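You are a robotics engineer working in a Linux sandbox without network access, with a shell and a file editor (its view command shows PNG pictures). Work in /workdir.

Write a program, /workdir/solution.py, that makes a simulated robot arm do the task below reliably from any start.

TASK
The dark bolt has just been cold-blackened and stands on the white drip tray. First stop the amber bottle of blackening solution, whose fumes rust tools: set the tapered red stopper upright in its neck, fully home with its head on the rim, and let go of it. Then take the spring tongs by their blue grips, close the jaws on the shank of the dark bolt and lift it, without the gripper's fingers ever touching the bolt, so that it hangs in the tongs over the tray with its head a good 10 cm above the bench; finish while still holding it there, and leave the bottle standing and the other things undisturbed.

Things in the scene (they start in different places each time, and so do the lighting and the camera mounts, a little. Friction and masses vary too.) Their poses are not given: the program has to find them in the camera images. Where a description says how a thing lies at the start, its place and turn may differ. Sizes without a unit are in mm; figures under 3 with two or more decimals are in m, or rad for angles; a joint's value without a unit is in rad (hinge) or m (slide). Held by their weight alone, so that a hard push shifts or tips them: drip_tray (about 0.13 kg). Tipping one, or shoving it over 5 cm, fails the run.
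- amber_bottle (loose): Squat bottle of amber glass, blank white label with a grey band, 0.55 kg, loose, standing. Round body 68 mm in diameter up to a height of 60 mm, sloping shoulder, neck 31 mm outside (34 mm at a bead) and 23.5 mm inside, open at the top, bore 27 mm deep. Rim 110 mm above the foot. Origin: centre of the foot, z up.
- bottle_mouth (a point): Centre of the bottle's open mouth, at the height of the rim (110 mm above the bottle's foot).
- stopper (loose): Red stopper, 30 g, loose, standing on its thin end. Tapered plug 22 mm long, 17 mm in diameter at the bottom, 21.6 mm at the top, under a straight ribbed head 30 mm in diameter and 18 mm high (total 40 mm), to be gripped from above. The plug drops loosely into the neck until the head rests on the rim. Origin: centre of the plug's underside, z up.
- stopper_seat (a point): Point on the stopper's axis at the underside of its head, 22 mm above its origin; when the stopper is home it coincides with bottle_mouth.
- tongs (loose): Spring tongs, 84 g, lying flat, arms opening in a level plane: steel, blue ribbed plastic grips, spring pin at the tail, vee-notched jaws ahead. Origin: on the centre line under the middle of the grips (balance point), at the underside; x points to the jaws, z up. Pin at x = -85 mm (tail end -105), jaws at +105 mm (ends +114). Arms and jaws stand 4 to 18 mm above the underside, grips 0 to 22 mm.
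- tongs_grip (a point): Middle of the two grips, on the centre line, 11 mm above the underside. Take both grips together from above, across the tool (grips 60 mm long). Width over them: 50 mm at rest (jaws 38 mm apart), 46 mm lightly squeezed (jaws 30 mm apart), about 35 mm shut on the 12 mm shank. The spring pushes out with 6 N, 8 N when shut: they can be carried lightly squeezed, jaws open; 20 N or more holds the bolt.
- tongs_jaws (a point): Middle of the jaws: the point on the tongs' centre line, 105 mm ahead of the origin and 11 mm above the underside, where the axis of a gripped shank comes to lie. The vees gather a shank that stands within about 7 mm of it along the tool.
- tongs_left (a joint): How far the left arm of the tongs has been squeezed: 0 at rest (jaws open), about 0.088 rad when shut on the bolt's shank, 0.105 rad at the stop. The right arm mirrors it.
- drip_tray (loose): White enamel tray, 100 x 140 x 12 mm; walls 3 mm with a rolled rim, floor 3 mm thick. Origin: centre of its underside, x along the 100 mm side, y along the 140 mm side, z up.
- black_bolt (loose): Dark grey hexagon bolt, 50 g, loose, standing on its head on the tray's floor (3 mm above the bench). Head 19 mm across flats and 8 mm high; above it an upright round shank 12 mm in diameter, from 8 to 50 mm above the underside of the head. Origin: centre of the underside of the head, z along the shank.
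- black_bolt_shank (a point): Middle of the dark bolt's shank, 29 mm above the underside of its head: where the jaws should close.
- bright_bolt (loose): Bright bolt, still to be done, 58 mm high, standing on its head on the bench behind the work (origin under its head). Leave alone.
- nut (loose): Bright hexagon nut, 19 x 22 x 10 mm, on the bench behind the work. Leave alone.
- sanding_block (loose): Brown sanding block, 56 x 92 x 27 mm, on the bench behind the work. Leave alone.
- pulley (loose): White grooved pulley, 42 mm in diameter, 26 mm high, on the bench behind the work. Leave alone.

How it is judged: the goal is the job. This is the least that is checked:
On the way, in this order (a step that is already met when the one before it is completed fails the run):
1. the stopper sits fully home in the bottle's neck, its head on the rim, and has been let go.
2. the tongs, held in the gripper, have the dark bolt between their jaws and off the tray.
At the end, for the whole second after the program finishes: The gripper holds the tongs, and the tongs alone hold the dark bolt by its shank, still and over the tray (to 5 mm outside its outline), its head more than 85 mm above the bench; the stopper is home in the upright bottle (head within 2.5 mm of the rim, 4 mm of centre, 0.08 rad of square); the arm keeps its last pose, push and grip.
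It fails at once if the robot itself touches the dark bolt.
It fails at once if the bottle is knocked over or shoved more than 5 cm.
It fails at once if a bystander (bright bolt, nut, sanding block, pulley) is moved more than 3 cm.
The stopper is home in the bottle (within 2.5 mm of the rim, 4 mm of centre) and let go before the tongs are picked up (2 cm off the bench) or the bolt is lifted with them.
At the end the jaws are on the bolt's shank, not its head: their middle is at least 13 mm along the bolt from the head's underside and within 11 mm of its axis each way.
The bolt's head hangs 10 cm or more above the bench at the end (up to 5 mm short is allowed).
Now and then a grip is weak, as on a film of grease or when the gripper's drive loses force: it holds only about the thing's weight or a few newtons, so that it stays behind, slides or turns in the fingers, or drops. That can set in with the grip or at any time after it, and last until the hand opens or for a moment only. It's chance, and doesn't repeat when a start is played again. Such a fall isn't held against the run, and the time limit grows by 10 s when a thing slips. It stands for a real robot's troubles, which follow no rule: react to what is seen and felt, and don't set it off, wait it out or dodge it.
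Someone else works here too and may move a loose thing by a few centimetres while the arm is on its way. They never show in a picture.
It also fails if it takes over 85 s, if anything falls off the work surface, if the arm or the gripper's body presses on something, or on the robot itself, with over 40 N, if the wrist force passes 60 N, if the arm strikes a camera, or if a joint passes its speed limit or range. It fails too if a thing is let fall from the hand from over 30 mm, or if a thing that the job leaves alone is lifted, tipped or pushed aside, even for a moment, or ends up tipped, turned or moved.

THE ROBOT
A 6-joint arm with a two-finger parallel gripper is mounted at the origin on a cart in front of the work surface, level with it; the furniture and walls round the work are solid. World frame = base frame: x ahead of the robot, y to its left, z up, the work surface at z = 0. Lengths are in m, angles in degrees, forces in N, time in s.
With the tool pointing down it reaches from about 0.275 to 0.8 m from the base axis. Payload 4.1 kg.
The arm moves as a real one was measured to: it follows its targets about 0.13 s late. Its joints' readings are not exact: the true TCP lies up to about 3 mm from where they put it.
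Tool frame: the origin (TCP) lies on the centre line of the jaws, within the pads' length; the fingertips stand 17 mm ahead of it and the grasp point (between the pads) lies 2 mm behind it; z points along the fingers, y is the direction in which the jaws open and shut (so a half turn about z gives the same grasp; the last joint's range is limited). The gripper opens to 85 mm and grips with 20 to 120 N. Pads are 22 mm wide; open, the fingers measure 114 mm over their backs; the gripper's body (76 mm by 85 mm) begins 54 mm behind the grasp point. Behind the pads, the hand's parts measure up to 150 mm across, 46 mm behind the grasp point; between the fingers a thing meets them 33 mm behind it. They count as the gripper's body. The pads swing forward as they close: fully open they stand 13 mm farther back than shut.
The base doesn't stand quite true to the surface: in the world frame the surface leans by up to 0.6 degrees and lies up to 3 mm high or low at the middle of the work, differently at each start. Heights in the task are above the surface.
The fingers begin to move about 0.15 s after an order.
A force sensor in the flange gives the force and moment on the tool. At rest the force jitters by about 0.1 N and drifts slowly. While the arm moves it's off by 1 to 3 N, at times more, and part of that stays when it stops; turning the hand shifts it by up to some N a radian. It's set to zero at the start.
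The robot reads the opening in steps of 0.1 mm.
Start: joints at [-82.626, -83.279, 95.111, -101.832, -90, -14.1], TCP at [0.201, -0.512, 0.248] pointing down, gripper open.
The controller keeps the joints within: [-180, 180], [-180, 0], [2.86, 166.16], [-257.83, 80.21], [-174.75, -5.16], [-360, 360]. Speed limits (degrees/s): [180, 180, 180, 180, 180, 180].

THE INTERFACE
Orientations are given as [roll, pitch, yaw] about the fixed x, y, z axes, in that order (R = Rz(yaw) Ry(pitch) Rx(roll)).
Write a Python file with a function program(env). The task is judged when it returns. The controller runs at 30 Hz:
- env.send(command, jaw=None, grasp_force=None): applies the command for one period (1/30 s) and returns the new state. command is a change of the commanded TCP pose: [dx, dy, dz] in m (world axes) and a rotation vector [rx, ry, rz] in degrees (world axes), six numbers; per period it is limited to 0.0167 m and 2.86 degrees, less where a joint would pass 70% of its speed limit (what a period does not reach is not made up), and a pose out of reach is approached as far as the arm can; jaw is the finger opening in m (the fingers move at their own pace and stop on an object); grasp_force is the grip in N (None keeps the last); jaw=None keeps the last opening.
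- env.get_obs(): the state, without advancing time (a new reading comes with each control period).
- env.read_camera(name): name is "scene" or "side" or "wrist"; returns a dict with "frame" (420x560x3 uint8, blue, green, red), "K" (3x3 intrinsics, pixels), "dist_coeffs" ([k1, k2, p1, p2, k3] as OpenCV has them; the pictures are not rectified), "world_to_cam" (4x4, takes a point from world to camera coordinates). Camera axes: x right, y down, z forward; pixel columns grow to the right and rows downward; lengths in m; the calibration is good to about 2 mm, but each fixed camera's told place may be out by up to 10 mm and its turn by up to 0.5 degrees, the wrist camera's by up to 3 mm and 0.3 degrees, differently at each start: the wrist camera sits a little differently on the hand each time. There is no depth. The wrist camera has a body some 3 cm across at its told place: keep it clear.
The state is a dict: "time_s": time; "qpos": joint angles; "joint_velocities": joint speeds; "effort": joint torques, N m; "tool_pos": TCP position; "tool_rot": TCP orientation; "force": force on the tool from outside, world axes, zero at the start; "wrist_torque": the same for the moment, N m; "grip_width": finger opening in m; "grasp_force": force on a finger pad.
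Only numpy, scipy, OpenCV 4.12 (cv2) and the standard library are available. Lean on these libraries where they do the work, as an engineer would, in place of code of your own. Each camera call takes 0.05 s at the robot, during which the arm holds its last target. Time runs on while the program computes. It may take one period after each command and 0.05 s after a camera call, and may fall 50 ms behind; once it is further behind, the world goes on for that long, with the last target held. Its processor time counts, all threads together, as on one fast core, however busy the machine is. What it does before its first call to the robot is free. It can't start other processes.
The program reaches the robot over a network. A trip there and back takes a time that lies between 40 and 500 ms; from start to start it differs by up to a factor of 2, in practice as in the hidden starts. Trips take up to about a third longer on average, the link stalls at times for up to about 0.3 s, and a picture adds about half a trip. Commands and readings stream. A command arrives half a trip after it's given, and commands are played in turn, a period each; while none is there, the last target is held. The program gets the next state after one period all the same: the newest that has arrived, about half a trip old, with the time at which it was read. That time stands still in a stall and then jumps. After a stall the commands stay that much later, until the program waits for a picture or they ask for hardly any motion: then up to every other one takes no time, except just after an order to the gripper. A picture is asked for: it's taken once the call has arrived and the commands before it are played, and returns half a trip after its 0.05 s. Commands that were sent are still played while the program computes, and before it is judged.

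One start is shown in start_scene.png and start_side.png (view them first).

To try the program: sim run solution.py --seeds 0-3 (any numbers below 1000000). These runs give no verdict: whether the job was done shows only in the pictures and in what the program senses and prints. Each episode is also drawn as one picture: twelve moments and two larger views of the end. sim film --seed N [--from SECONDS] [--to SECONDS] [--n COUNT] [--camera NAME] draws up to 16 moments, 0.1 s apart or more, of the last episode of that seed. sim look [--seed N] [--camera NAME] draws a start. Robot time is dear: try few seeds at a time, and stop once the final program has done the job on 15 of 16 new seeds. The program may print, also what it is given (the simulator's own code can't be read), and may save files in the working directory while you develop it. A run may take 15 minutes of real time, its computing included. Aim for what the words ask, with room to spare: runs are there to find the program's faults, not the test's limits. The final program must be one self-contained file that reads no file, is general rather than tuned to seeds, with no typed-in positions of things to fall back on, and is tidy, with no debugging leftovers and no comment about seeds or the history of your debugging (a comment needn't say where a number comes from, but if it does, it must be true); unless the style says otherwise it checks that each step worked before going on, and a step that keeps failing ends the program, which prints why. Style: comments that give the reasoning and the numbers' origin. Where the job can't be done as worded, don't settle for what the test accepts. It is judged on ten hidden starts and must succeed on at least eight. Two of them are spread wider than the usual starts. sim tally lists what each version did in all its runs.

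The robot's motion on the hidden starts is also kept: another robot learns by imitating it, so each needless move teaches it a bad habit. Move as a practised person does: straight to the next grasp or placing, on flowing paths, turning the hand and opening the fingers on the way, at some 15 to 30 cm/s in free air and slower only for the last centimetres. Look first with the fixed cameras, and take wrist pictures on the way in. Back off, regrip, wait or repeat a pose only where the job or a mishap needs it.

View /workdir/start_scene.png

View /workdir/start_side.png

```bash
cd /workdir; ls -la; sim --help; sim run --help; sim look --help; sim film --help; nproc; python3 -V
```

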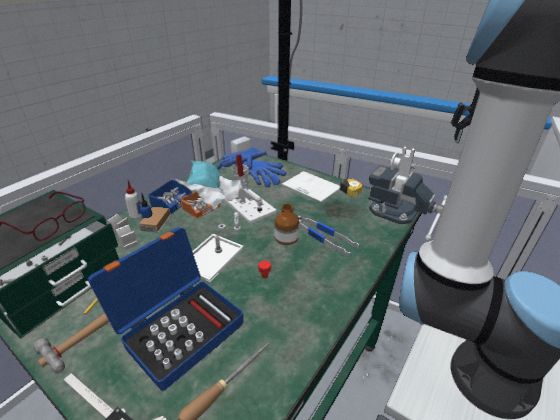

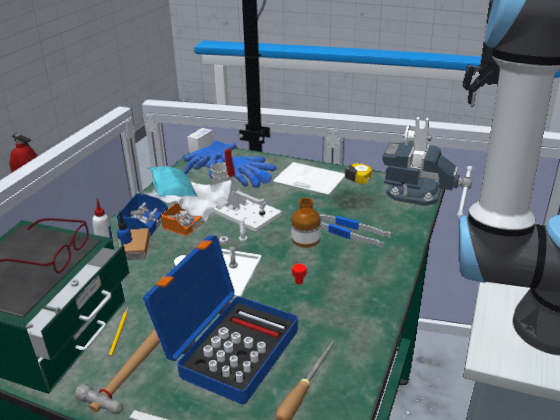

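```text
total 748
drwxr-xr-x  3 agent agent   4096 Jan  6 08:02 .
drwxr-xr-x 23 root  root    4096 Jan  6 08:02 ..
drwxr-xr-x  2 agent agent   4096 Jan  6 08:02 pics
-rw-r--r--  1 agent agent 391389 Jan  1  1970 start_scene.png
-rw-r--r--  1 agent agent 360227 Jan  1  1970 start_side.png
usage: sim [-h] {run,look,film,tally} ...

positional arguments:
  {run,look,film,tally}

options:
  -h, --help            show this help message and exit
usage: sim run [-h] [--seeds SEEDS] [--film] program

positional arguments:
  program

options:
  -h, --help     show this help message and exit
  --seeds SEEDS
  --film
usage: sim look [-h] [--seed SEED] [--camera CAMERA]

options:
  -h, --help       show this help message and exit
  --seed SEED
  --camera CAMERA
usage: sim film [-h] [--seed SEED] [--from START] [--to STOP] [--n N]
                [--camera CAMERA]

options:
  -h, --help       show this help message and exit
  --seed SEED
  --from START
  --to STOP
  --n N
  --camera CAMERA
4
Python 3.13.15
```

```bash
cd /workdir; for s in 0 1 2 3 4 5; do sim look --seed $s; done; sim look --seed 0 --camera wrist; ls pics; sim tally; python3 -c "import cv2,scipy,numpy;print(cv2.__version__,scipy.__version__,numpy.__version__)"; pip list 2>/dev/null
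```

```text
picture: /workdir/pics/look_1.png
picture: /workdir/pics/look_2.png
picture: /workdir/pics/look_3.png
picture: /workdir/pics/look_4.png
picture: /workdir/pics/look_5.png
picture: /workdir/pics/look_6.png
picture: /workdir/pics/look_7.png
look_1.png
look_2.png
look_3.png
look_4.png
look_5.png
look_6.png
look_7.png
no runs yet
4.12.0 1.16.1 2.3.5
```

```bash
cd /workdir; python3 -c "
import cv2,numpy as np
ims=[cv2.imread(f'pics/look_{i}.png') for i in range(1,8)]
print([i.shape for i in ims])
cv2.imwrite('m.png',np.vstack([np.hstack(ims[0:3]),np.hstack(ims[3:6])]))
"
```

View /workdir/m.png

View /workdir/pics/look_7.png

```text
[(420, 560, 3), (420, 560, 3), (420, 560, 3), (420, 560, 3), (420, 560, 3), (420, 560, 3), (420, 560, 3)]
```

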